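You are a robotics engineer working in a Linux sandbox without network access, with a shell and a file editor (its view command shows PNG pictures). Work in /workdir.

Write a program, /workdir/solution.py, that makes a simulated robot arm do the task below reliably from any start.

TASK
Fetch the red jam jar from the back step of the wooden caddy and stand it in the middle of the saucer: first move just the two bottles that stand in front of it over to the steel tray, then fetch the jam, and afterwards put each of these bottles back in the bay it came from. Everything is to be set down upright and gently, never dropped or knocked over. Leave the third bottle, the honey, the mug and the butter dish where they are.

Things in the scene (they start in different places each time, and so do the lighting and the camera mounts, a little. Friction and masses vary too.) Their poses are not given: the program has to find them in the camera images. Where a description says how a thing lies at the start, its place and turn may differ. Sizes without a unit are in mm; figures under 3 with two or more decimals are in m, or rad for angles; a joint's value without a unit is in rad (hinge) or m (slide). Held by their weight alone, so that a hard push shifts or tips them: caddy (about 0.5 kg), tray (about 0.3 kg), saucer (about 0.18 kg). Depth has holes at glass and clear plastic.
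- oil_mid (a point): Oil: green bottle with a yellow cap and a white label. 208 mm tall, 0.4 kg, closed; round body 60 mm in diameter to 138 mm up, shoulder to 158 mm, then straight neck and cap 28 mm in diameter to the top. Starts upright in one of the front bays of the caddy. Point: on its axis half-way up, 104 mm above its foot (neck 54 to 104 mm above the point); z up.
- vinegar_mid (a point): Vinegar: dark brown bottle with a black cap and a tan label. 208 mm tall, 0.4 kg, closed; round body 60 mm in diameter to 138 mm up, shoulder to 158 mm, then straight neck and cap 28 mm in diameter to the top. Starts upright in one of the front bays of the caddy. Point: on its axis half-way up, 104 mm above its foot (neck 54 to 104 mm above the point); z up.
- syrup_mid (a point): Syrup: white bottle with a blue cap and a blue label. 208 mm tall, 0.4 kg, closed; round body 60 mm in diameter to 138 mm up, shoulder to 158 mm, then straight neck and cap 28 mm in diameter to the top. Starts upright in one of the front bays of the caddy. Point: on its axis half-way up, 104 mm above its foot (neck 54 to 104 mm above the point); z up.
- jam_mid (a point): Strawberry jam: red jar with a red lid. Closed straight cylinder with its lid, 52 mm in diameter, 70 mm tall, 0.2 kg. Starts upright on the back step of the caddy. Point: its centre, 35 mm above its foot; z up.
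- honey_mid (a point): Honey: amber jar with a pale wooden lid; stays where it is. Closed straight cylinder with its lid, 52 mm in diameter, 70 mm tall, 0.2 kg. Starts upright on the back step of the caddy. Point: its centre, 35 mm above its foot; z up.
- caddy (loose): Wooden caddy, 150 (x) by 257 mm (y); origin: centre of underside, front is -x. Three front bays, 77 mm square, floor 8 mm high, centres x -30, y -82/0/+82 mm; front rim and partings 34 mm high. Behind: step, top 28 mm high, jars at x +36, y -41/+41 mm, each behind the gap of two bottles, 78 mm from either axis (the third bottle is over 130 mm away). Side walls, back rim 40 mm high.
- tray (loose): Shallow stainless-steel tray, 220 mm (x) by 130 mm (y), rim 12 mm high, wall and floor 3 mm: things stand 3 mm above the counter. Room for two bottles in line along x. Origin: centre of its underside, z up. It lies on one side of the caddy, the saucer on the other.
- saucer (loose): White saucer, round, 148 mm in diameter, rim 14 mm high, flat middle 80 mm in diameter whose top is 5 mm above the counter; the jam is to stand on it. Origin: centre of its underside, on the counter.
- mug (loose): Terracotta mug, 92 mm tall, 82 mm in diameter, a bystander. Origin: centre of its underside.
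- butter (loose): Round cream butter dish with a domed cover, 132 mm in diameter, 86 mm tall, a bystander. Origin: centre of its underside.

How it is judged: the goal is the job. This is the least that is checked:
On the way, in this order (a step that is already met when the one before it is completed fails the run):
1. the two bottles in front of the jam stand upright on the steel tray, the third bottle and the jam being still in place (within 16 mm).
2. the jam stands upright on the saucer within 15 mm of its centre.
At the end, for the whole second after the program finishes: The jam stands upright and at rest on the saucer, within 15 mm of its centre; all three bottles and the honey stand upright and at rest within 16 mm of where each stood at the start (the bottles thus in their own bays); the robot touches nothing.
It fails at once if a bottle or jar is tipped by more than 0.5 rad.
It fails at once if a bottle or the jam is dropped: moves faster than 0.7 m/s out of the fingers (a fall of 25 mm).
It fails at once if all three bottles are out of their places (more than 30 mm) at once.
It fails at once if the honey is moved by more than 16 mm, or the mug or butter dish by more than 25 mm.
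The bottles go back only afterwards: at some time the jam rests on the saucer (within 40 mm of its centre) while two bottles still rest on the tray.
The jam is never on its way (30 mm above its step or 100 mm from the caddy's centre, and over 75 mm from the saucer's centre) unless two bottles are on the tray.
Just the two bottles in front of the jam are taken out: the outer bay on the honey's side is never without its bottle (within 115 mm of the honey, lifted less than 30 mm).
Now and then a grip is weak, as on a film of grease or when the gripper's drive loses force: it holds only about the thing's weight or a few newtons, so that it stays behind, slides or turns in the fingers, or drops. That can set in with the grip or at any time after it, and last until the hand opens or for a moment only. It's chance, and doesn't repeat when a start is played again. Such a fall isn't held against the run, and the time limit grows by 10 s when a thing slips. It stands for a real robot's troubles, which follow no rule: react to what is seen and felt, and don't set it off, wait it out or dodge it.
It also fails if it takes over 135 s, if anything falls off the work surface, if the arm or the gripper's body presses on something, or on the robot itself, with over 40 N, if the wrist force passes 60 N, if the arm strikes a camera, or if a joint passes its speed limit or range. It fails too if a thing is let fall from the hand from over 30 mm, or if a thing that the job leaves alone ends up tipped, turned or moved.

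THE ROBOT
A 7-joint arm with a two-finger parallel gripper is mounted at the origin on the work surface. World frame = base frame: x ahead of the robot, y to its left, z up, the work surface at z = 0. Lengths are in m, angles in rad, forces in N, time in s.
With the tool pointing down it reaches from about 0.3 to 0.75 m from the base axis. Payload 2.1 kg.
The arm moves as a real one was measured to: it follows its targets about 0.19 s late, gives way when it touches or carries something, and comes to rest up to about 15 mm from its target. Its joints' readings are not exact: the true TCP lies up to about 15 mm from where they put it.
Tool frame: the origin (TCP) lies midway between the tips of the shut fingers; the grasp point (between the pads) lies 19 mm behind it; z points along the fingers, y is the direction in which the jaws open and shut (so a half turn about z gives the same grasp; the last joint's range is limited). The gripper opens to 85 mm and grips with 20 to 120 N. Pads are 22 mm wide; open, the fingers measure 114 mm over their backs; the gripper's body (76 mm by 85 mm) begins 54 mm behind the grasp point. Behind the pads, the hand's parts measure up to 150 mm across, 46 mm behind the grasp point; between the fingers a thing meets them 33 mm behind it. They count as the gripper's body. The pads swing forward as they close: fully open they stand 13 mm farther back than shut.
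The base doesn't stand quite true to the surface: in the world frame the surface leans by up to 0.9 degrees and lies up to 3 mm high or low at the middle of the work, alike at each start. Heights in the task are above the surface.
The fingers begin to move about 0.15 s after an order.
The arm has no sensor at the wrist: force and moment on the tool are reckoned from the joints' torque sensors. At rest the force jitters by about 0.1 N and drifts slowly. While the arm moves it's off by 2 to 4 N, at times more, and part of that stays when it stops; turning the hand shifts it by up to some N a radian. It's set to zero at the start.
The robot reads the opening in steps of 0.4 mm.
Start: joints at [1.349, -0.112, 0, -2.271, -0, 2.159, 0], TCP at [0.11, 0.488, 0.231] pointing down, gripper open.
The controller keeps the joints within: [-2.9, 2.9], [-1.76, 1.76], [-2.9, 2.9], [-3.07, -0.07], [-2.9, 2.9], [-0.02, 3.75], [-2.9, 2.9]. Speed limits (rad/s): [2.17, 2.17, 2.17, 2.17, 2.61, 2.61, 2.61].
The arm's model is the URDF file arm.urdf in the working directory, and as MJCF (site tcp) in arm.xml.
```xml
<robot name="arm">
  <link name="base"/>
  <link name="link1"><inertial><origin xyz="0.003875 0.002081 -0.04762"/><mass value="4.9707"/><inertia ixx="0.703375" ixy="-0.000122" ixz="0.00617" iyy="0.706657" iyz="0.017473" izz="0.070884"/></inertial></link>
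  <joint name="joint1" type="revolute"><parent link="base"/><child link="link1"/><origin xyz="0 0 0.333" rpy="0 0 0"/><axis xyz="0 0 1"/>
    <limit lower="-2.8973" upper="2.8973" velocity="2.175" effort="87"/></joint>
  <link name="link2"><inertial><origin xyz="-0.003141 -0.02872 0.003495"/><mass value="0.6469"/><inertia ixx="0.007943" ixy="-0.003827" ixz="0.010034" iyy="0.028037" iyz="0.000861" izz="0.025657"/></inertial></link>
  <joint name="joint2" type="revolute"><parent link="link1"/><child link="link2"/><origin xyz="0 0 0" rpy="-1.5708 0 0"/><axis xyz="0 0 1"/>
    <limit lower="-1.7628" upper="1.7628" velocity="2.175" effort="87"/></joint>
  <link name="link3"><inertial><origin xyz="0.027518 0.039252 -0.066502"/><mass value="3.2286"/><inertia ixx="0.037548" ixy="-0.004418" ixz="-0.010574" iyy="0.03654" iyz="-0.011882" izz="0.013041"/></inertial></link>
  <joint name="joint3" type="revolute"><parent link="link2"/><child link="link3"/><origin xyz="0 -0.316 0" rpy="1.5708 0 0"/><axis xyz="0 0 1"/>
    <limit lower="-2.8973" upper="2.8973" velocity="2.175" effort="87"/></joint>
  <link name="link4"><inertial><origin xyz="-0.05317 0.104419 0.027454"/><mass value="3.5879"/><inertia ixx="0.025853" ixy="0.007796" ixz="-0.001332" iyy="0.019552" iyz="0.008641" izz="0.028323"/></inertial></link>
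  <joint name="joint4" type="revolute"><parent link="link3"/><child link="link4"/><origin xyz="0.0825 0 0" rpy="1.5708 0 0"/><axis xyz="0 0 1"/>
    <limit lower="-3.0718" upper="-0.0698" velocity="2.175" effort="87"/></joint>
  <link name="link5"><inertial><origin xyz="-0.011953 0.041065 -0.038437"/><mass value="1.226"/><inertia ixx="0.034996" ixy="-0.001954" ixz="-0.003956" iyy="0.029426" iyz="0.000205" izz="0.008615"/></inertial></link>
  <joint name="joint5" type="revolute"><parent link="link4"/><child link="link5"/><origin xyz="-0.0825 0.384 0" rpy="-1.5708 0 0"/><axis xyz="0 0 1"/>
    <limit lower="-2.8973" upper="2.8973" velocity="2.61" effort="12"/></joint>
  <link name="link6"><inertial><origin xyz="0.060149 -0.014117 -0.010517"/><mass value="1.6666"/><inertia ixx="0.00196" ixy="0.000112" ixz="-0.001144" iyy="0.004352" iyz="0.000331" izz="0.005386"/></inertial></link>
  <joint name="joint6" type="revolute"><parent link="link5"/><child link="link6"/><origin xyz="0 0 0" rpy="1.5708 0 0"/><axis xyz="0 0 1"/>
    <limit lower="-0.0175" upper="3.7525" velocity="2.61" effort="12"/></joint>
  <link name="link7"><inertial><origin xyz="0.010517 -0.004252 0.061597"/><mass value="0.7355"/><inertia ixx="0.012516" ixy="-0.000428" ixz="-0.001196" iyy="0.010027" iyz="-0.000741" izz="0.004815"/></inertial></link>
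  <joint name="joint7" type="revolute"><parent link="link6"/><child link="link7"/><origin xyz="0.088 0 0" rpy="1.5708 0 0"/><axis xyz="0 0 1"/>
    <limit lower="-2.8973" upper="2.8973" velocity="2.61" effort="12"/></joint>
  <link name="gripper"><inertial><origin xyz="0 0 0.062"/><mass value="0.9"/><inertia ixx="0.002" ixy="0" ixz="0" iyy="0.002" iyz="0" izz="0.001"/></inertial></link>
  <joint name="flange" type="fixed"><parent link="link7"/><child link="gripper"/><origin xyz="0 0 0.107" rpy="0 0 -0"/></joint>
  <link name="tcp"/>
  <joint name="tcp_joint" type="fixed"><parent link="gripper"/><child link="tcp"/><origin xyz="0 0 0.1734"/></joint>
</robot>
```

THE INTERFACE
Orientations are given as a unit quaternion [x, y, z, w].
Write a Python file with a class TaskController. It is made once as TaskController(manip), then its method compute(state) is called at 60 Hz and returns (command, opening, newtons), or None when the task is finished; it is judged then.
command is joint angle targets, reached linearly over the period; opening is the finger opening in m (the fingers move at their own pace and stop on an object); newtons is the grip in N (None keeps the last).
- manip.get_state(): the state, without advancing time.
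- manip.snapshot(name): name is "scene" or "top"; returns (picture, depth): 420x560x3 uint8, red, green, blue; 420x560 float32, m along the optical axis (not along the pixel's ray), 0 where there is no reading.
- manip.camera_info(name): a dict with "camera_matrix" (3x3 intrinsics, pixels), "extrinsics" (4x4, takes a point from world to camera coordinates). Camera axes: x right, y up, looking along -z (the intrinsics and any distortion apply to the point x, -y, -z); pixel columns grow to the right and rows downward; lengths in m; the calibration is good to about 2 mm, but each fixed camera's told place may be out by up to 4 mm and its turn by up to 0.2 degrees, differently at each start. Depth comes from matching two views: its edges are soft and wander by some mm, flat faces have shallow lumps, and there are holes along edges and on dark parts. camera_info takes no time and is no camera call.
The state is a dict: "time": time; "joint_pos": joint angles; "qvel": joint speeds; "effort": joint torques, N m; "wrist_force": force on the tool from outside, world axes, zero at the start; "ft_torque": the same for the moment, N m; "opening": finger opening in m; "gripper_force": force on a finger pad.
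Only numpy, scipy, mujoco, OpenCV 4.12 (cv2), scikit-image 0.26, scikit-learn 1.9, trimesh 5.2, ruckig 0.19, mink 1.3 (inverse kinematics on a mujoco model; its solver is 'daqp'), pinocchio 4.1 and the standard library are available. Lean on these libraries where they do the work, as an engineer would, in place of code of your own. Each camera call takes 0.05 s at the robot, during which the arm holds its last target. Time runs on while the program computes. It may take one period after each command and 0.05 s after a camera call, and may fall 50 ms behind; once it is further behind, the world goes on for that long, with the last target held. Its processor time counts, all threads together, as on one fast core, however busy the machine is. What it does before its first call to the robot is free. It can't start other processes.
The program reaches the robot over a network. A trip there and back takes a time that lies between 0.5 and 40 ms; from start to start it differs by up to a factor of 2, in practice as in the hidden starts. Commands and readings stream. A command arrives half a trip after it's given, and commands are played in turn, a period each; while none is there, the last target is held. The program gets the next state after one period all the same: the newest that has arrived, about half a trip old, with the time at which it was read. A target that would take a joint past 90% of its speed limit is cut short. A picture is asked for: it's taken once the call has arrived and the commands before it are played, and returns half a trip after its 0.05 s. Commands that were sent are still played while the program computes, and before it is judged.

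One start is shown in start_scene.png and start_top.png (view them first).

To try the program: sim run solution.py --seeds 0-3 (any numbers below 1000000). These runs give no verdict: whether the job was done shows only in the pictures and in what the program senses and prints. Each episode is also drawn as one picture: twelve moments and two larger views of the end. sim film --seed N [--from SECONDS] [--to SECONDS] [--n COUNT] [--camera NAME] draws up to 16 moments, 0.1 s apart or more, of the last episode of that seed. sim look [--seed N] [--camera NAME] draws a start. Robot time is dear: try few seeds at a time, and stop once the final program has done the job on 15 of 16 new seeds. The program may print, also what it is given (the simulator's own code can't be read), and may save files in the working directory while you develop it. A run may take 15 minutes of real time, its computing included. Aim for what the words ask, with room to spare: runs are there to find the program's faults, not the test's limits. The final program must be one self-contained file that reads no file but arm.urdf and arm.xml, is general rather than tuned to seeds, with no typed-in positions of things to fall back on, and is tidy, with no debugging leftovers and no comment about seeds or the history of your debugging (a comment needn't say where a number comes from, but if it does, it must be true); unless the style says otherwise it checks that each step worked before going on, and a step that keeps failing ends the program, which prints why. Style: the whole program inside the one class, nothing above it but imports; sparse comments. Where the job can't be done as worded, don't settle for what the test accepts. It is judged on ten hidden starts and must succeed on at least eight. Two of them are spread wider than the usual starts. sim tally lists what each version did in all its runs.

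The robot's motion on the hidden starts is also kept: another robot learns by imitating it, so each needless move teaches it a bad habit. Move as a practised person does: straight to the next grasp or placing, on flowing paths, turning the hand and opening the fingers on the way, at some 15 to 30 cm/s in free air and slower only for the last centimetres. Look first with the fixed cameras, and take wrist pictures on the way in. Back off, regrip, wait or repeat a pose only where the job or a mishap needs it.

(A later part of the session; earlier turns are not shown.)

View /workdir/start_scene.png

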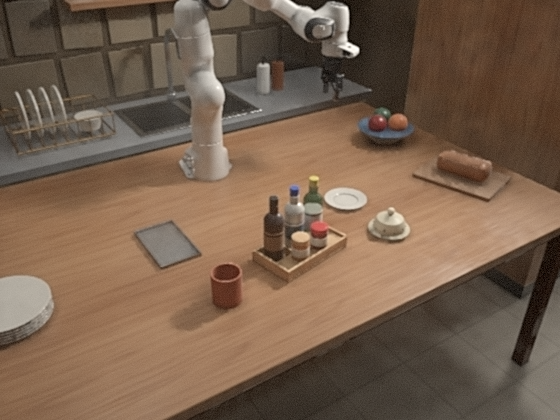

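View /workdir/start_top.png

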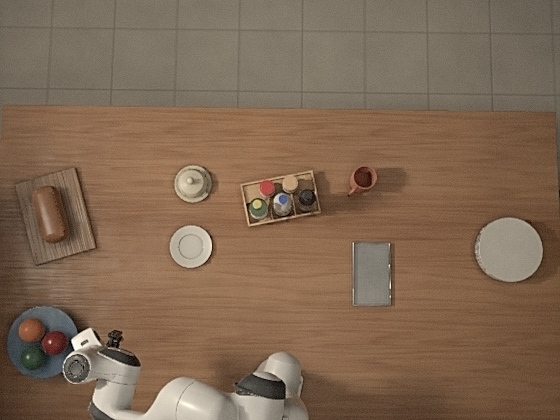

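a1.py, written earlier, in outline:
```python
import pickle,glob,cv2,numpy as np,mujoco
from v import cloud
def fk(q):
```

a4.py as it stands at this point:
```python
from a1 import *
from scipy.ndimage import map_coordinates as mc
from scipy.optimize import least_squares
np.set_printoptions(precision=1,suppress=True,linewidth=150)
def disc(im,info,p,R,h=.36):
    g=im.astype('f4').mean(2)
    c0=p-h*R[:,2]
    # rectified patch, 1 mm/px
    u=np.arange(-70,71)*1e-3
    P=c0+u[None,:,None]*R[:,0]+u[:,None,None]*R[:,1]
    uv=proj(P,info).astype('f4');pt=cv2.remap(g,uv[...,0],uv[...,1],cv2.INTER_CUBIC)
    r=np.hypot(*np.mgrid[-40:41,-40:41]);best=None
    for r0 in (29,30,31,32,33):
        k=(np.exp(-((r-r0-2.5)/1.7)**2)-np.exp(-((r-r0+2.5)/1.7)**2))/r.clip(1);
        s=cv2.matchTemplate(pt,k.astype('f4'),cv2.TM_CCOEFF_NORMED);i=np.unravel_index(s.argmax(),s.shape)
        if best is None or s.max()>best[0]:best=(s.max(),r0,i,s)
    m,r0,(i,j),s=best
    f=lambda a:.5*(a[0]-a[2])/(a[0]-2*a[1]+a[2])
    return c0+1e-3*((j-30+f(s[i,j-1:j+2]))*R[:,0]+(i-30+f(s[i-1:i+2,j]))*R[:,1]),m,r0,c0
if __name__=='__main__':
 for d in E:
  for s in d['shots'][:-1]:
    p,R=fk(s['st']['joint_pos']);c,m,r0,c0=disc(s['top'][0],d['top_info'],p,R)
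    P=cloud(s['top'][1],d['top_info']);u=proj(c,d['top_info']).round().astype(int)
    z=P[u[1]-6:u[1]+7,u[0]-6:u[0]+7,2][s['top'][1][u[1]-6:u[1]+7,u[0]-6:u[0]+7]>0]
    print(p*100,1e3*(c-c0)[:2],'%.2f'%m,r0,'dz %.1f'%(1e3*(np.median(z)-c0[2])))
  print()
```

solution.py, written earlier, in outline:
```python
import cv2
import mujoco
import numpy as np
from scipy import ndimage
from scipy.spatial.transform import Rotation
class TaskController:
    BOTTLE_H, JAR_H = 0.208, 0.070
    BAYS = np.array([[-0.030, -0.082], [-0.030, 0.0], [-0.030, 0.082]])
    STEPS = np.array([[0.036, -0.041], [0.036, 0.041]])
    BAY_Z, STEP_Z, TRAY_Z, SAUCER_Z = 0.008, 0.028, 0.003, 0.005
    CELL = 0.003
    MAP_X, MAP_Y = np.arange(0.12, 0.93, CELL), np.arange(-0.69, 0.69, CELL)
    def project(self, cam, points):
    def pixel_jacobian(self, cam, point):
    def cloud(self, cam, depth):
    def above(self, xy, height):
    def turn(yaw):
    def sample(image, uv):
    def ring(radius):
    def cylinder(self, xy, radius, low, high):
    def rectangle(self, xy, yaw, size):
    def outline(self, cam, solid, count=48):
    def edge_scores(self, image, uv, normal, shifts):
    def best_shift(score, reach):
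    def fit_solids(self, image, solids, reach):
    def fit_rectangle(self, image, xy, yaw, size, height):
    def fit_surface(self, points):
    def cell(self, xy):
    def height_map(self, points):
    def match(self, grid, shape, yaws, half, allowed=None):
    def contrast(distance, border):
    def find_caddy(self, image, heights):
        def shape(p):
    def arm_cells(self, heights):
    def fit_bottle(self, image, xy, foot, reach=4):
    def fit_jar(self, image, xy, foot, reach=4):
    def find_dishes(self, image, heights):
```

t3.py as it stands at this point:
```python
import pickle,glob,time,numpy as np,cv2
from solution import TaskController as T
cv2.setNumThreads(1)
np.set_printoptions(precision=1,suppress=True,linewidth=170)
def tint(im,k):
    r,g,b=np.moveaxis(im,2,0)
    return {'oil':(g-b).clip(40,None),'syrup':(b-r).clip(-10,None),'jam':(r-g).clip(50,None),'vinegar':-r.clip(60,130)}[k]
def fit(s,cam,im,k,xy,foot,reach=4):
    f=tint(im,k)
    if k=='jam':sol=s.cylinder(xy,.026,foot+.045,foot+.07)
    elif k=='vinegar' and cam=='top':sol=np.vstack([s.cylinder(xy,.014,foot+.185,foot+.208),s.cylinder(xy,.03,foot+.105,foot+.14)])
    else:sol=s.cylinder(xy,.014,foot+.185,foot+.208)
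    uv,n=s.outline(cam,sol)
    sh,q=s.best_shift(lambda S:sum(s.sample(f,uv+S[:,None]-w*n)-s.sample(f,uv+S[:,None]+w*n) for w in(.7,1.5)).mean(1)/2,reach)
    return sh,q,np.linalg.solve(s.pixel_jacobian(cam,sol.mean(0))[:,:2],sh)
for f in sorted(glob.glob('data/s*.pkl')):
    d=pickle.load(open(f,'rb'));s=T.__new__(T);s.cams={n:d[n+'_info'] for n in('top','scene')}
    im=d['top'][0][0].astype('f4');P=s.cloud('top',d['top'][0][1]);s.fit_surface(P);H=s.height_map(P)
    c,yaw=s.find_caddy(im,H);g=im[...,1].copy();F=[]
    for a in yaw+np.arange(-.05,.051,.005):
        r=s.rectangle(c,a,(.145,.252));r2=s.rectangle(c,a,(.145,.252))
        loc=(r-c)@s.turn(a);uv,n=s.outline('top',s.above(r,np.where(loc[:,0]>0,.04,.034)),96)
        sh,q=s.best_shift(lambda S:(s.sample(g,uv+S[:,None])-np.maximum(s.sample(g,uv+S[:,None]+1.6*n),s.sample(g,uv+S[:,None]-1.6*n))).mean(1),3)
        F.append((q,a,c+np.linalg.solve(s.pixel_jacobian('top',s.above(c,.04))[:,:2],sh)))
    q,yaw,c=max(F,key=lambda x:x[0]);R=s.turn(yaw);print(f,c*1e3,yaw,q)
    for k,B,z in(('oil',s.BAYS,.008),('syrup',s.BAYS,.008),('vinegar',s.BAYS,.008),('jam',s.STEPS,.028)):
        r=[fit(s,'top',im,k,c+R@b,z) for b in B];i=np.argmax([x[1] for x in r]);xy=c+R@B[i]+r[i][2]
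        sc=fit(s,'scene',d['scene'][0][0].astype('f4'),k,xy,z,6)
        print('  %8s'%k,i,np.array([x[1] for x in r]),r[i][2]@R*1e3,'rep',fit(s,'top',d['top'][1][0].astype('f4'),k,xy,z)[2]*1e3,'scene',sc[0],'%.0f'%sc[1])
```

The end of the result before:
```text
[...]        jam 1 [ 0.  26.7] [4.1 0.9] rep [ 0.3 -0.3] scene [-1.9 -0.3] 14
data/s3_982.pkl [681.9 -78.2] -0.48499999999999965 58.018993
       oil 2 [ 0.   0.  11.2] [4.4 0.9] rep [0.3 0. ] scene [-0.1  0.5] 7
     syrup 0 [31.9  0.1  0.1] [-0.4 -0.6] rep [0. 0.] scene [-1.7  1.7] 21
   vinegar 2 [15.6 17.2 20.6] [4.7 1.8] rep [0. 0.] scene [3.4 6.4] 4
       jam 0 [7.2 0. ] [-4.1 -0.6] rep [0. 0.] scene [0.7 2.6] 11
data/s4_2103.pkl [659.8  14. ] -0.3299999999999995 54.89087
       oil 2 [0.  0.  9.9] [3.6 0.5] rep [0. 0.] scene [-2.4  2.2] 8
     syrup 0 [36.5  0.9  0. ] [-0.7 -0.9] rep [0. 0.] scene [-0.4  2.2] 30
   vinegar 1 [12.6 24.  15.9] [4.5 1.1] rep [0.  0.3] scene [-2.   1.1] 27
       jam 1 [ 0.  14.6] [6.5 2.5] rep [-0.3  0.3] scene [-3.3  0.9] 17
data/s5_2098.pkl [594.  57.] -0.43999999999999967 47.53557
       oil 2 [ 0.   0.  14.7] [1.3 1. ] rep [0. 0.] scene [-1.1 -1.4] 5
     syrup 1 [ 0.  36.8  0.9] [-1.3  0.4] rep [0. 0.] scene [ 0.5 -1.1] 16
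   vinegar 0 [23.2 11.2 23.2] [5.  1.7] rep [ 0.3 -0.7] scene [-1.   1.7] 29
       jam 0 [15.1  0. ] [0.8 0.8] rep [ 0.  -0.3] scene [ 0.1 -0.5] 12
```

```bash
cd /workdir; cat > t2.py <<'E'
import pickle,glob,time,numpy as np,cv2
from solution import TaskController as T
C=[(634,110),(663,-118),(627,-62),(678,-76),(660,13),(593,58)]
rows=[]
for f,c in zip(sorted(glob.glob('data/s*.pkl')),C):
    d=pickle.load(open(f,'rb'));s=T.__new__(T);s.cams={n:d[n+'_info'] for n in('top','scene')};rr=[]
    for n in('top','scene'):
        u=s.project(n,np.r_[c,130]/1e3).astype(int)
        im=d[n][0][0][u[1]-42:u[1]+42,u[0]-42:u[0]+42].astype('f4');r,g,b=np.moveaxis(im,2,0);S=r+g+b+20
        for F in ((2*g-1.3*b-.7*r)/S*2+.1+0*r,(b-r)/S*2+.5,(r-2*g+b)/S*2+.2):
            rr.append(cv2.applyColorMap(cv2.resize((F.clip(0,1)*255).astype('u1'),None,fx=4,fy=4,interpolation=0),cv2.COLORMAP_TURBO))
    rows.append(np.hstack(rr))
cv2.imwrite('p.png',np.vstack(rows))
E
python3 t2.py
```

View /workdir/p.png

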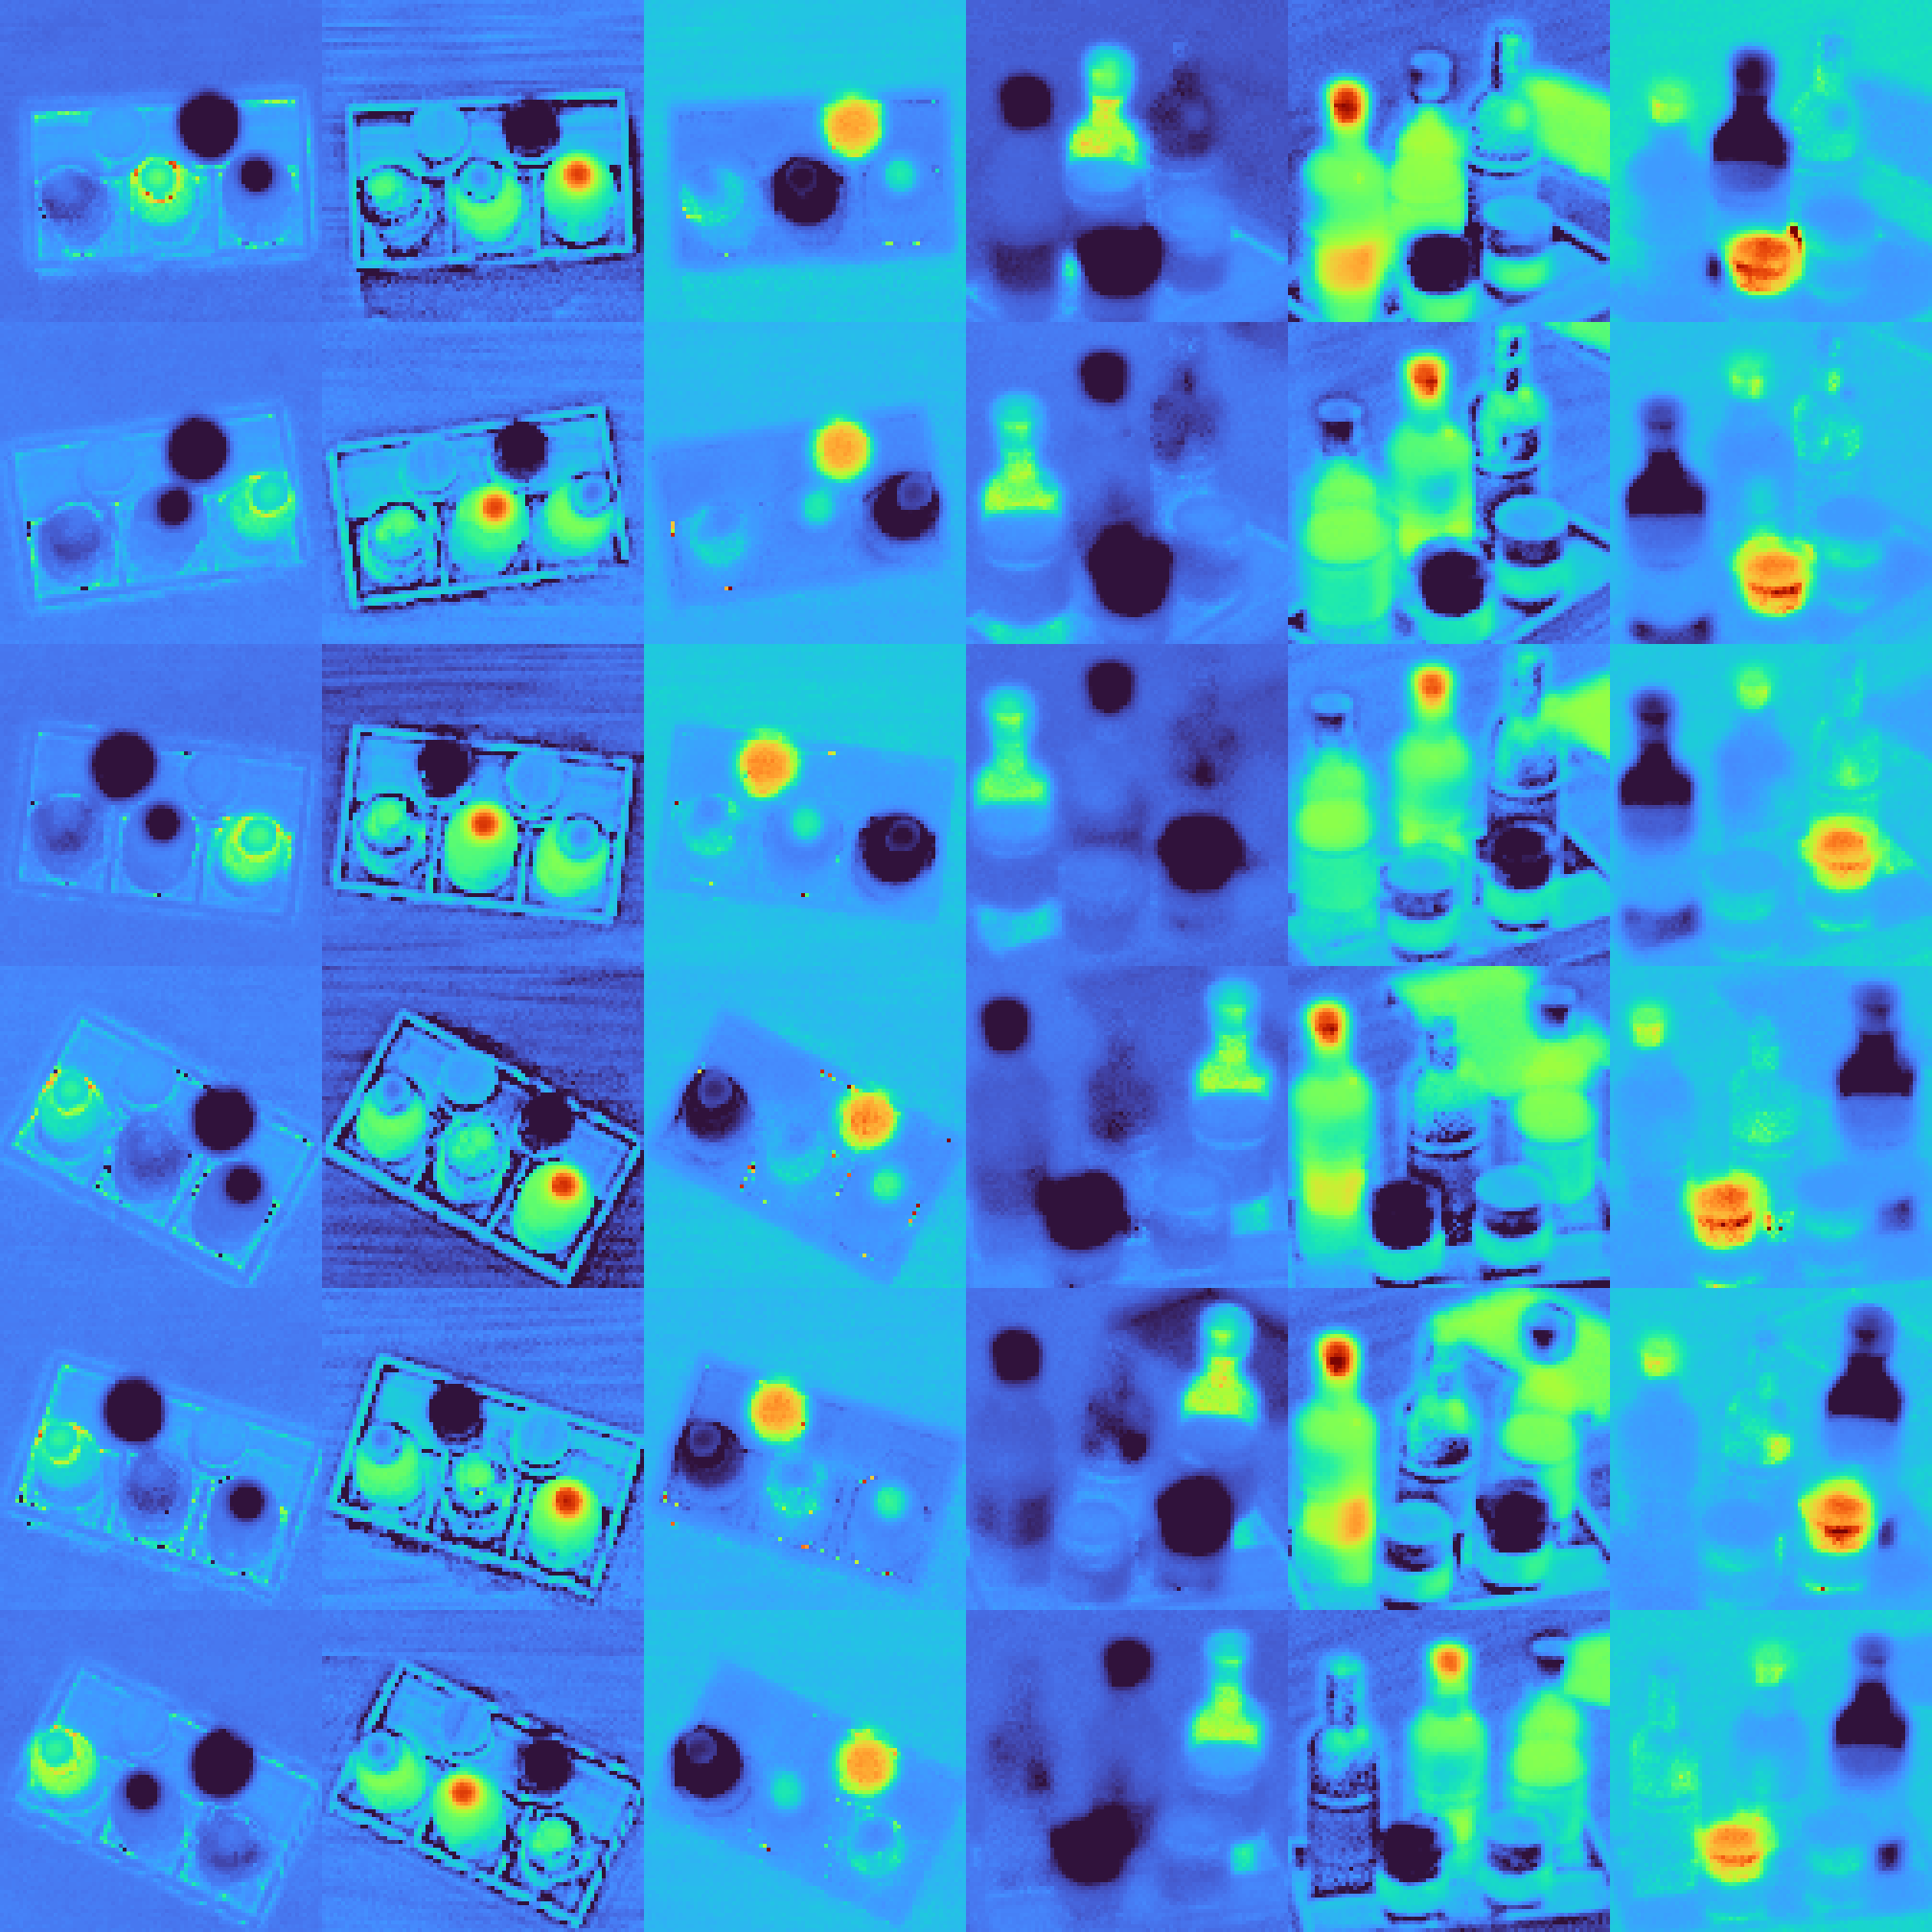

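```bash
cd /workdir; python3 - <<'E'
s=open('t3.py').read()
a=s.index('def tint');b=s.index("    uv,n=s.outline(cam,sol)")
s=s[:a]+'''def tint(im,k):
    r,g,b=np.moveaxis(im,2,0);y=.299*r+.587*g+.114*b
    return {'oil':y,'saucer':y,'syrup':-y,'jam':r-2*g+b,'vinegar':-y.clip(0,110)}[k]
def fit(s,cam,im,k,xy,foot,reach=3):
    f=tint(im,k)
    if k=='jam':sol=s.cylinder(xy,.026,foot+.06,foot+.07)
    elif k=='saucer':sol=s.cylinder(xy,.074,.011,.014)
    elif k=='vinegar' and cam=='top':sol=np.vstack([s.cylinder(xy,.014,foot+.185,foot+.208),s.cylinder(xy,.03,foot+.115,foot+.138)])
    elif k=='oil' and cam=='top':sol=s.cylinder(xy,.014,foot+.2,foot+.208)
    else:sol=s.cylinder(xy,.014,foot+.185,foot+.208)
'''+s[b:]
s=s.replace("    for k,B,z in","""    sa=s.find_dishes(im,H)[0];sa=sa+fit(s,'top',im,'saucer',sa,0)[2];print('saucer',fit(s,'scene',d['scene'][0][0].astype('f4'),'saucer',sa,0,6))
    for k,B,z in""").replace("i=np.argmax([x[1] for x in r])","i=dict(zip(('oil','syrup','vinegar','jam'),{'0':(1,0,2,0),'1':(0,1,2,0),'2':(0,1,2,1),'3':(2,0,1,0),'4':(2,0,1,1),'5':(2,1,0,0)}[f[6]]))[k]")
open('t3.py','w').write(s)
E
python3 t3.py
```

```text
data/s0_980.pkl [638.6 110.5] 0.035000000000000794 48.467655
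saucer (array([-2.3,  1.2]), np.float32(93.77482), array([ 0., -0.]))
       oil 1 [ 42.6 123.6  17.3] [-0.6  0.4] rep [0. 0.] scene [-0.9  1.6] 70
     syrup 0 [93.  13.6 41.3] [-2.  -0.2] rep [0. 0.] scene [-1.5  1.2] 29
   vinegar 2 [ 7.9  9.1 35.3] [2.4 1.9] rep [0.3 0.3] scene [-2.1  1.9] 38
       jam 0 [45.8  3.6] [ 0.7 -0.4] rep [-0.  -0.3] scene [-1.2  2.6] 40
data/s1_987.pkl [ 662.7 -117.9] 0.17500000000000093 56.562473
saucer (array([ 1., -1.]), np.float32(91.475685), array([-0.,  0.]))
       oil 0 [112.4  23.3  30.6] [-1.5  1.2] rep [0. 0.] scene [ 0.9 -0.2] 44
     syrup 1 [ 6.9 60.6 38.7] [ 0.2 -1. ] rep [0. 0.] scene [ 0.4 -1. ] 29
   vinegar 2 [ 3.3  2.  27.2] [-0.3 -2. ] rep [0.3 0.3] scene [0.7 3.8] 28
       jam 0 [43.6  0.4] [0.5 1. ] rep [ 0.  -0.3] scene [ 0.1 -0.3] 34
data/s2_978.pkl [627.9 -61.6] -0.13499999999999937 55.461117
saucer (array([-1.2, -1.4]), np.float32(84.19531), array([-0.,  0.]))
       oil 0 [121.8  28.5  25.6] [0.7 2.3] rep [0. 0.] scene [-0.8 -0.2] 39
     syrup 1 [ 6.7 59.4 40.6] [ 1.7 -0.7] rep [-0.3 -0.3] scene [-1.4 -1. ] 33
   vinegar 2 [10.   6.7 31. ] [4.2 3.5] rep [ 0.3 -0. ] scene [-3.7  3.3] 24
       jam 1 [ 4.1 43. ] [1.4 0.2] rep [0. 0.] scene [-1.3 -0.7] 30
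data/s3_982.pkl [681.9 -78.2] -0.48499999999999965 58.018993
saucer (array([-0. , -0.2]), np.float32(93.66856), array([-0.,  0.]))
       oil 2 [ 37.3  18.6 102.3] [1.  0.2] rep [0. 0.] scene [-0.6  1. ] 54
     syrup 0 [60.5 18.4 20.6] [ 0.1 -2.2] rep [-0.   0.3] scene [-0.4  0.7] 41
   vinegar 1 [14.1 13.4 13.4] [ 3.  -4.7] rep [-0.3  0.3] scene [-0.4  0.7] 25
       jam 0 [29.   1.5] [1.1 1. ] rep [0. 0.] scene [-0.1  1. ] 27
data/s4_2103.pkl [659.8  14. ] -0.3299999999999995 54.89087
saucer (array([-1. ,  1.5]), np.float32(98.32965), array([ 0., -0.]))
       oil 2 [61.6 27.4 93.4] [-0. -1.] rep [0. 0.] scene [-0.4  1.8] 86
     syrup 0 [73.7 15.9 14.4] [-1.6 -1.5] rep [0. 0.] scene [-0.8  1.4] 30
   vinegar 1 [ 9.  32.2  9.2] [3.5 1.1] rep [-0.7  0.7] scene [-2.2  5.7] 26
       jam 1 [ 0.5 39.8] [ 0.1 -0.3] rep [0. 0.] scene [-0.6  2. ] 35
data/s5_2098.pkl [594.  57.] -0.43999999999999967 47.53557
saucer (array([-0.3, -2. ]), np.float32(52.99233), array([-0.,  0.]))
       oil 2 [ 37.3  31.9 106.3] [ 0.6 -0.4] rep [0. 0.] scene [ 0.9 -1.8] 31
     syrup 1 [25.4 53.9 10.1] [0.6 0.3] rep [0. 0.] scene [-1.3  5.6] 33
   vinegar 0 [24.5  2.7  8.9] [2.7 2.8] rep [ 0.3 -0.3] scene [-1.2  2.2] 28
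       jam 0 [36.1  1.7] [1. 2.] rep [-0.3 -0.3] scene [ 0.4 -1.3] 28
```

```bash
cd /workdir; cat > t4.py <<'E'
from a1 import *
from solution import TaskController as T
from a4 import disc
import time
np.set_printoptions(precision=1,suppress=True,linewidth=170)
def parts():
    out=[np.array([[x,y,z] for x,y in T.ring(.0365) for z in(-.17,-.128)])]
    for half,poly in ((17,[(0,-130),(36,-130),(37,-95),(20,-84),(0,-84)]),(12,[(30,-118),(66,-122),(66,-111),(30,-108)]),(12,[(58,-122),(67,-122),(74,-65),(64,-65)]),
       (18,[(10,-100),(18,-108),(54,-72),(46,-64)]),(12,[(43,-72),(74,-72),(74,-64),(43,-62)]),(11,[(43,-64),(56,-64),(52,-16),(43,-14)])):
        for sg in(1,-1):out.append(np.array([[x,sg*y,z] for y,z in poly for x in(-half,half)])*1e-3)
    return out
def hand(s,im,bg,p,R,Z=4,reach=7):
    Y=lambda a:cv2.cvtColor(a,cv2.COLOR_RGB2GRAY).astype('f4')
    uv=[s.project('scene',p+o@R.T) for o in parts()];al=np.vstack(uv)
    lo=np.floor(al.min(0))-2;hi=np.ceil(al.max(0))+2;w,h=((hi-lo)*Z).astype(int)
    m=np.zeros((h,w),'u1')
    for u in uv:cv2.fillConvexPoly(m,cv2.convexHull(np.round((u-lo)*Z*8).astype('i4')),255,cv2.LINE_AA,3)
    g=np.stack(np.meshgrid(np.arange(w+2*reach*Z),np.arange(h+2*reach*Z)),-1)/Z+lo-reach
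    a,b=s.sample(Y(im),g),s.sample(Y(bg),g)
    c=(b-45).clip(25,None);ev=(np.clip(abs(b-a)/c,0,1)-.5)*np.clip((b-55)/40,0,1)
    top=s.project('scene',p-.15*R[:,2])[1];m[:int((top-lo[1])*Z)]=0
    sc=cv2.matchTemplate(ev.astype('f4'),m.astype('f4')/255,cv2.TM_CCORR)/(m.sum()/255)
    i,j=np.unravel_index(sc.argmax(),sc.shape)
    v=np.stack([ev*255+128]*3,-1).clip(0,255).astype('u1');v[i:i+h,j:j+w,2]=m
    return np.array([j,i])/Z-reach,sc.max(),v
if __name__=='__main__':
  V=[]
  for d in E:
    s=T.__new__(T);s.cams={n:d[n+'_info'] for n in('top','scene')};row=[]
    for sh in d['shots'][1:-1]:
        p,R=fk(sh['st']['joint_pos']);t=time.process_time();x,q,v=hand(s,sh['scene'][0],d['shots'][0]['scene'][0],p,R)
        print(p*100,x,'%.2f'%q,'%.3f'%(time.process_time()-t));row.append(cv2.resize(v,(150,180)))
    print();V.append(np.hstack(row))
  cv2.imwrite('p.png',np.vstack(V))
E
python3 t4.py
```

View /workdir/p.png

```text
[40.2 30.1 27.9] [-0.8 -1.8] 0.18 0.062
[60.2 10.  27.9] [ 0.  -1.5] 0.28 0.039
[60.2  9.9 27.9] [ 0.  -3.2] 0.29 0.017
[60.2  9.9 28. ] [ 0.  -0.2] 0.28 0.027
[60.2  9.9 27.9] [0.2 0.8] 0.28 0.022
[ 60.1 -15.2  27.9] [-0.2 -4. ] 0.29 0.018
[ 40.4 -35.1  28. ] [ 1.2 -2.2] 0.25 0.018
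[37.  -0.1 28. ] [ 0.5 -0.2] 0.25 0.020
[35.8 -0.1 11.9] [-0.2 -1.2] 0.24 0.017
[35.8 -0.1 11.9] [-1.  -3.5] 0.23 0.013
[36.7 -0.1 28.2] [ 0.  -3.8] 0.24 0.014
[70.1  0.  28. ] [ 0.  -1.2] 0.30 0.027
[50.4 35.  28. ] [0. 0.] 0.06 0.016

[40.2 30.1 27.9] [-1.2  2. ] 0.21 0.017
[60.2 10.  27.9] [-0.8  1.5] 0.27 0.027
[60.2  9.9 27.9] [-0.5 -2.5] 0.27 0.018
[60.2  9.9 28. ] [-0.2  3.2] 0.20 0.023
[60.2  9.9 27.9] [-0.2  4.5] 0.26 0.055
[ 60.1 -15.2  27.9] [0.2 1.8] 0.29 0.020
[ 40.4 -35.1  28. ] [1.5 2. ] 0.17 0.020
[37.  -0.1 28. ] [0.  3.8] 0.26 0.025
[35.8 -0.1 11.9] [-0.5  2.8] 0.31 0.022
[35.8 -0.1 11.9] [-0.5 -1.5] 0.32 0.021
[36.7 -0.1 28.2] [-0.8 -7. ] 0.23 0.031
[70.1  0.  28. ] [-0.5  2.2] 0.27 0.021
[50.4 35.  28. ] [-0.8  2.8] 0.10 0.019

[40.2 30.1 27.9] [-1.   0.5] 0.13 0.017
[60.2 10.  27.9] [0.8 1.2] 0.20 0.021
[60.2  9.9 28. ] [ 1.  -0.2] 0.22 0.028
[60.2  9.9 28. ] [0.5 2.8] 0.22 0.025
[60.2  9.9 27.9] [0.8 3.2] 0.22 0.038
[ 60.1 -15.2  27.9] [1.  0.2] 0.34 0.026
[ 40.4 -35.1  28. ] [2.2 1.2] 0.24 0.032
[37.  -0.1 28. ] [1.2 2.8] 0.23 0.021
[35.8 -0.1 11.9] [0.2 1.5] 0.30 0.019
[35.8 -0.1 11.9] [-0.2 -7. ] 0.29 0.016
[36.7 -0.1 28.2] [ 0.8 -1.5] 0.23 0.029
[70.1  0.  28. ] [0.8 1.5] 0.30 0.021
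[50.4 35.  28. ] [-0.5  2.5] 0.04 0.027
```

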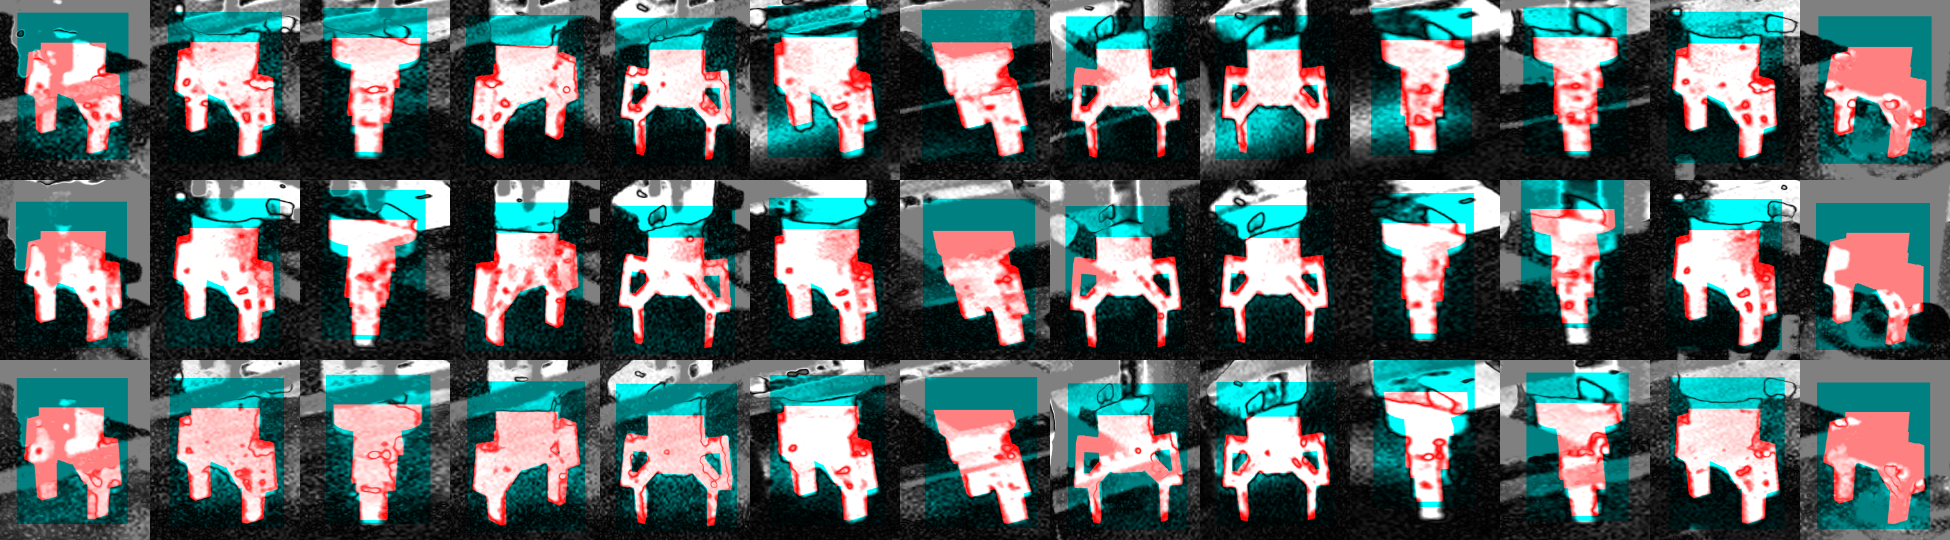

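```bash
cd /workdir; python3 - <<'E'
s=open('t4.py').read()
a=s.index('def hand');b=s.index("if __name__")
s=s[:a]+'''def hand(s,im,bg,p,R,Z=4,reach=7):
    y=cv2.cvtColor(im,cv2.COLOR_RGB2GRAY).astype('f4')
    sol=[p+o@R.T for o in parts()]
    uv,n=(np.vstack(x) for x in zip(*(s.outline('scene',o,30) for o in sol)))
    keep=(n[:,1]>-.3)&(uv[:,1]>s.project('scene',p-.15*R[:,2])[1])
    for o in sol:
        h=cv2.convexHull(s.project('scene',o).astype('f4'))
        keep&=np.array([cv2.pointPolygonTest(h,u,False)<0 for u in (uv+1.2*n).tolist()])
    uv,n=uv[keep],n[keep]
    sh,q=s.best_shift(lambda S:np.tanh((s.sample(y,uv+S[:,None]+n)-s.sample(y,uv+S[:,None]-n))/80).mean(1),reach)
    c=uv.mean(0).astype(int)-30;v=cv2.resize(im[c[1]:c[1]+60,c[0]:c[0]+60,::-1],None,fx=5,fy=5,interpolation=2)
    for u in uv+sh:cv2.circle(v,tuple(((u-c+.5)*5).astype(int)),1,(0,255,0),-1)
    return sh,q,v
'''+s[b:].replace('(150,180)','(300,300)').replace('V.append(np.hstack(row))','V.append(np.hstack([row[i] for i in (1,2,3,4,5,11)]))')
open('t4.py','w').write(s)
E
python3 t4.py
```

View /workdir/p.png

```text
[40.2 30.1 27.9] [-0.5 -0.1] 0.33 0.212
[60.2 10.  27.9] [-0.4  0.4] 0.38 0.135
[60.2  9.9 27.9] [-0.3 -0.4] 0.46 0.018
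[60.2  9.9 28. ] [-0.3  0.2] 0.48 0.048
[60.2  9.9 27.9] [-0.8  1.3] 0.41 0.068
[ 60.1 -15.2  27.9] [ 0.4 -0.3] 0.54 0.016
[ 40.4 -35.1  28. ] [ 1.2 -1.5] 0.48 0.017
[37.  -0.1 28. ] [-0.   0.3] 0.43 0.095
[35.8 -0.1 11.9] [-0.7 -0.7] 0.54 0.024
[35.8 -0.1 11.9] [-0.6 -2. ] 0.56 0.022
[36.7 -0.1 28.2] [ 0.1 -1.5] 0.45 0.016
[70.1  0.  28. ] [0.1 0.3] 0.49 0.016
[50.4 35.  28. ] [-0.9  0.1] 0.25 0.016

[40.2 30.1 27.9] [-1.   2.5] 0.44 0.091
[60.2 10.  27.9] [-0.2  3.5] 0.40 0.016
[60.2  9.9 27.9] [-0.4  0.9] 0.43 0.016
[60.2  9.9 28. ] [-0.2  3.7] 0.40 0.017
[60.2  9.9 27.9] [-0.7  4.6] 0.40 0.021
[ 60.1 -15.2  27.9] [0.6 2.7] 0.49 0.016
[ 40.4 -35.1  28. ] [1.7 2.3] 0.37 0.014
[37.  -0.1 28. ] [0.2 3.9] 0.44 0.151
[35.8 -0.1 11.9] [-0.5  2.9] 0.54 0.029
[35.8 -0.1 11.9] [-0.6  1.5] 0.55 0.016
[36.7 -0.1 28.2] [0.2 2.1] 0.41 0.016
[70.1  0.  28. ] [-0.   3.4] 0.47 0.015
[50.4 35.  28. ] [-1.2  2.5] 0.35 0.016

[40.2 30.1 27.9] [0.4 2.9] 0.19 0.017
[60.2 10.  27.9] [0.5 2.9] 0.35 0.016
[60.2  9.9 28. ] [-0.   1.8] 0.39 0.015
[60.2  9.9 28. ] [0.4 2.7] 0.40 0.017
[60.2  9.9 27.9] [-0.4  3.9] 0.42 0.022
[ 60.1 -15.2  27.9] [1.5 2.2] 0.50 0.014
[ 40.4 -35.1  28. ] [2.4 1.6] 0.45 0.014
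[37.  -0.1 28. ] [0.4 3.2] 0.36 0.052
[35.8 -0.1 11.9] [0.1 1.6] 0.56 0.036
[35.8 -0.1 11.9] [0.3 0.3] 0.56 0.018
[36.7 -0.1 28.2] [ 0.1 -3.7] 0.30 0.016
[70.1  0.  28. ] [0.7 2.8] 0.47 0.017
[50.4 35.  28. ] [1. 4.] 0.19 0.016
```

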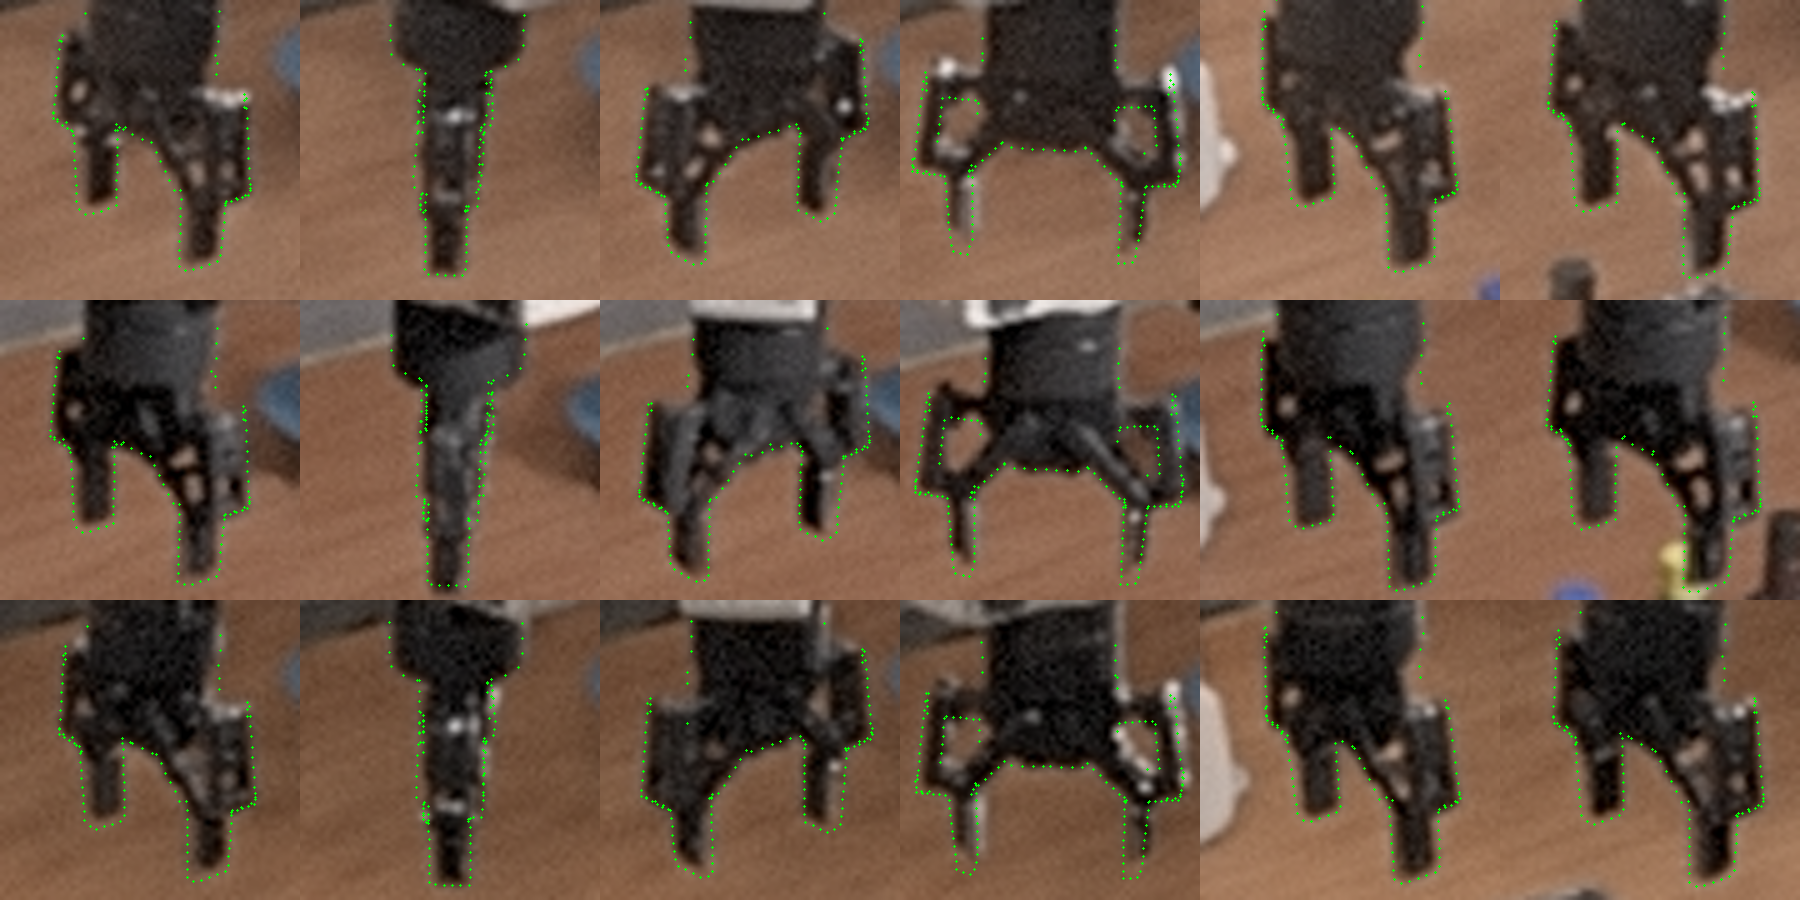

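```bash
cd /workdir; cat > t5.py <<'E'
from a1 import *
from solution import TaskController as T
import t4
np.set_printoptions(precision=1,suppress=True,linewidth=170);cv2.setNumThreads(1)
P0=np.array([36.5,-128, 17,36,-95,20,-84, 12,30,-108,66,-111, 12,58,67,-122,74,64,-65, 18,10,-100,46,-64, 12,-62, 11,56,52,43],float)
def mk(v):
    r,zc,h1,a,b,c,d_,h2,e,f,g,h,h3,i,j,k,l,m,n,h4,o,p,q,r2,h5,s5,h6,t,u,w=v
    return r,zc,((h1,[(0,-130),(a,-130),(a,b),(c,d_),(0,d_)]),(h2,[(30,-118),(j,k),(j,h),(30,f)]),(h3,[(i,k),(j,k),(l,n),(m,n)]),(h4,[(o,p),(18,-108),(54,-72),(q,r2)]),(h5,[(44,-72),(l,-72),(l,n),(44,s5)]),(h6,[(w,-66),(t,-66),(u,-15),(w,-14)]))
def parts(v):
    r,zc,L=mk(v);out=[np.array([[x,y,z] for x,y in T.ring(r) for z in(-170,zc)])*1e-3]
    for half,poly in L:
        for sg in(1,-1):out.append(np.array([[x,sg*y,z] for y,z in poly for x in(-half,half)])*1e-3)
    return out
V=[]
for di,d in enumerate(E):
    s=T.__new__(T);s.cams={n:d[n+'_info'] for n in('top','scene')}
    for grp in((2,3,4,5),(9,10),(6,),(12,)):
        V.append((s,[(cv2.cvtColor(d['shots'][i]['scene'][0],7).astype('f4'),)+fk(d['shots'][i]['st']['joint_pos']) for i in grp]))
def edges(s,PP,p,R):
    sol=[p+o@R.T for o in PP];uv,n=(np.vstack(x) for x in zip(*(s.outline('scene',o,30) for o in sol)))
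    keep=(n[:,1]>-.3)&(uv[:,1]>s.project('scene',p-.15*R[:,2])[1]);lo=uv.min(0)-4
    m=np.zeros((500,500),'u1')
    for o in sol:cv2.fillConvexPoly(m,cv2.convexHull(((s.project('scene',o)-lo)*6).round().astype('i4')),1)
    k=((uv+1.2*n-lo)*6).round().astype(int);keep&=m[k[:,1],k[:,0]]==0
    return uv[keep],n[keep]
def sc(s,y,uv,n,S):return np.tanh((s.sample(y,uv+S[:,None]+n)-s.sample(y,uv+S[:,None]-n))/80).mean(1)
v=P0.copy()
for it in range(4):
    PP=parts(v);SH=[]
    for s,G in V:
        Es=[edges(s,PP,p,R) for y,p,R in G];SH.append(s.best_shift(lambda S:sum(sc(s,g[0],*e,S) for g,e in zip(G,Es)),6)[0])
    def tot(v):
        PP=parts(v);return np.mean([sc(s,y,*edges(s,PP,p,R),sh[None])[0] for (s,G),sh in zip(V,SH) for y,p,R in G])-4e-4*((v-P0)**2).sum()/2
    b=tot(v)
    for i in range(len(v)):
        for dl in(1,-1):
            while True:
                w=v.copy();w[i]+=dl;x=tot(w)
                if x>b:b,v=x,w
                else:break
    print(b,v-P0)
print(mk(v.tolist()));PP=parts(v)
for s,G in V:print([tuple(s.best_shift(lambda S:sc(s,y,*edges(s,PP,p,R),S),7)[0].round(1).tolist()) for y,p,R in G])
E
time python3 t5.py
```

```text
0.5086257904052734 [-2.  0.  0. -2.  1.  0.  2.  1.  0.  1.  0.  2. -2.  0. -2.  3. -1. -1.  1. -2.  0.  1. -1.  0.  0.  1. -3.  1. -3.  1.]
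0.5212773077011108 [-2.  0.  0. -1.  0.  0.  2.  2.  0.  0.  0.  2.  0.  0. -3.  3. -2.  0.  2. -2. -1.  2. -1.  0.  0.  1. -2.  2. -4.  1.]
0.5240398509025573 [-2. -1.  0. -1.  0.  0.  2.  2.  0.  1.  0.  2.  0.  0. -2.  4. -2. -1.  2. -2. -1.  2. -1.  1.  0.  0. -2.  2. -4.  1.]
0.5251125096321106 [-2. -1.  0. -2. -1.  0.  2.  2.  0.  1.  0.  2.  0.  0. -2.  4. -2. -1.  2. -2. -1.  1. -2.  1.  0.  0. -2.  2. -4.  1.]
(34.5, -129.0, ((17.0, [(0, -130), (34.0, -130), (34.0, -96.0), (20.0, -82.0), (0, -82.0)]), (14.0, [(30, -118), (65.0, -118.0), (65.0, -109.0), (30, -107.0)]), (12.0, [(58.0, -118.0), (65.0, -118.0), (72.0, -63.0), (63.0, -63.0)]), (16.0, [(9.0, -99.0), (18, -108), (54, -72), (44.0, -63.0)]), (12.0, [(44, -72), (72.0, -72), (72.0, -63.0), (44, -62.0)]), (9.0, [(44.0, -66), (58.0, -66), (48.0, -15), (44.0, -14)])))
[(-0.0, 0.2), (-0.1, 0.1), (-0.4, 0.1), (-0.7, 0.6)]
[(-0.7, -1.1), (-0.4, -1.6)]
[(0.5, -0.2)]
[(0.3, 0.5)]
[(-0.2, 3.5), (-0.5, 3.3), (-0.5, 3.7), (-0.7, 4.0)]
[(-0.5, 2.4), (-0.5, 1.7)]
[(0.8, 3.3)]
[(0.1, 3.7)]
[(0.5, 2.8), (0.3, 2.4), (-0.0, 2.4), (-0.1, 3.1)]
[(0.1, 1.2), (0.4, 1.0)]
[(1.5, 2.4)]
[(0.9, 2.8)]

real	0m21.803s
user	0m16.425s
sys	0m4.691s
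```

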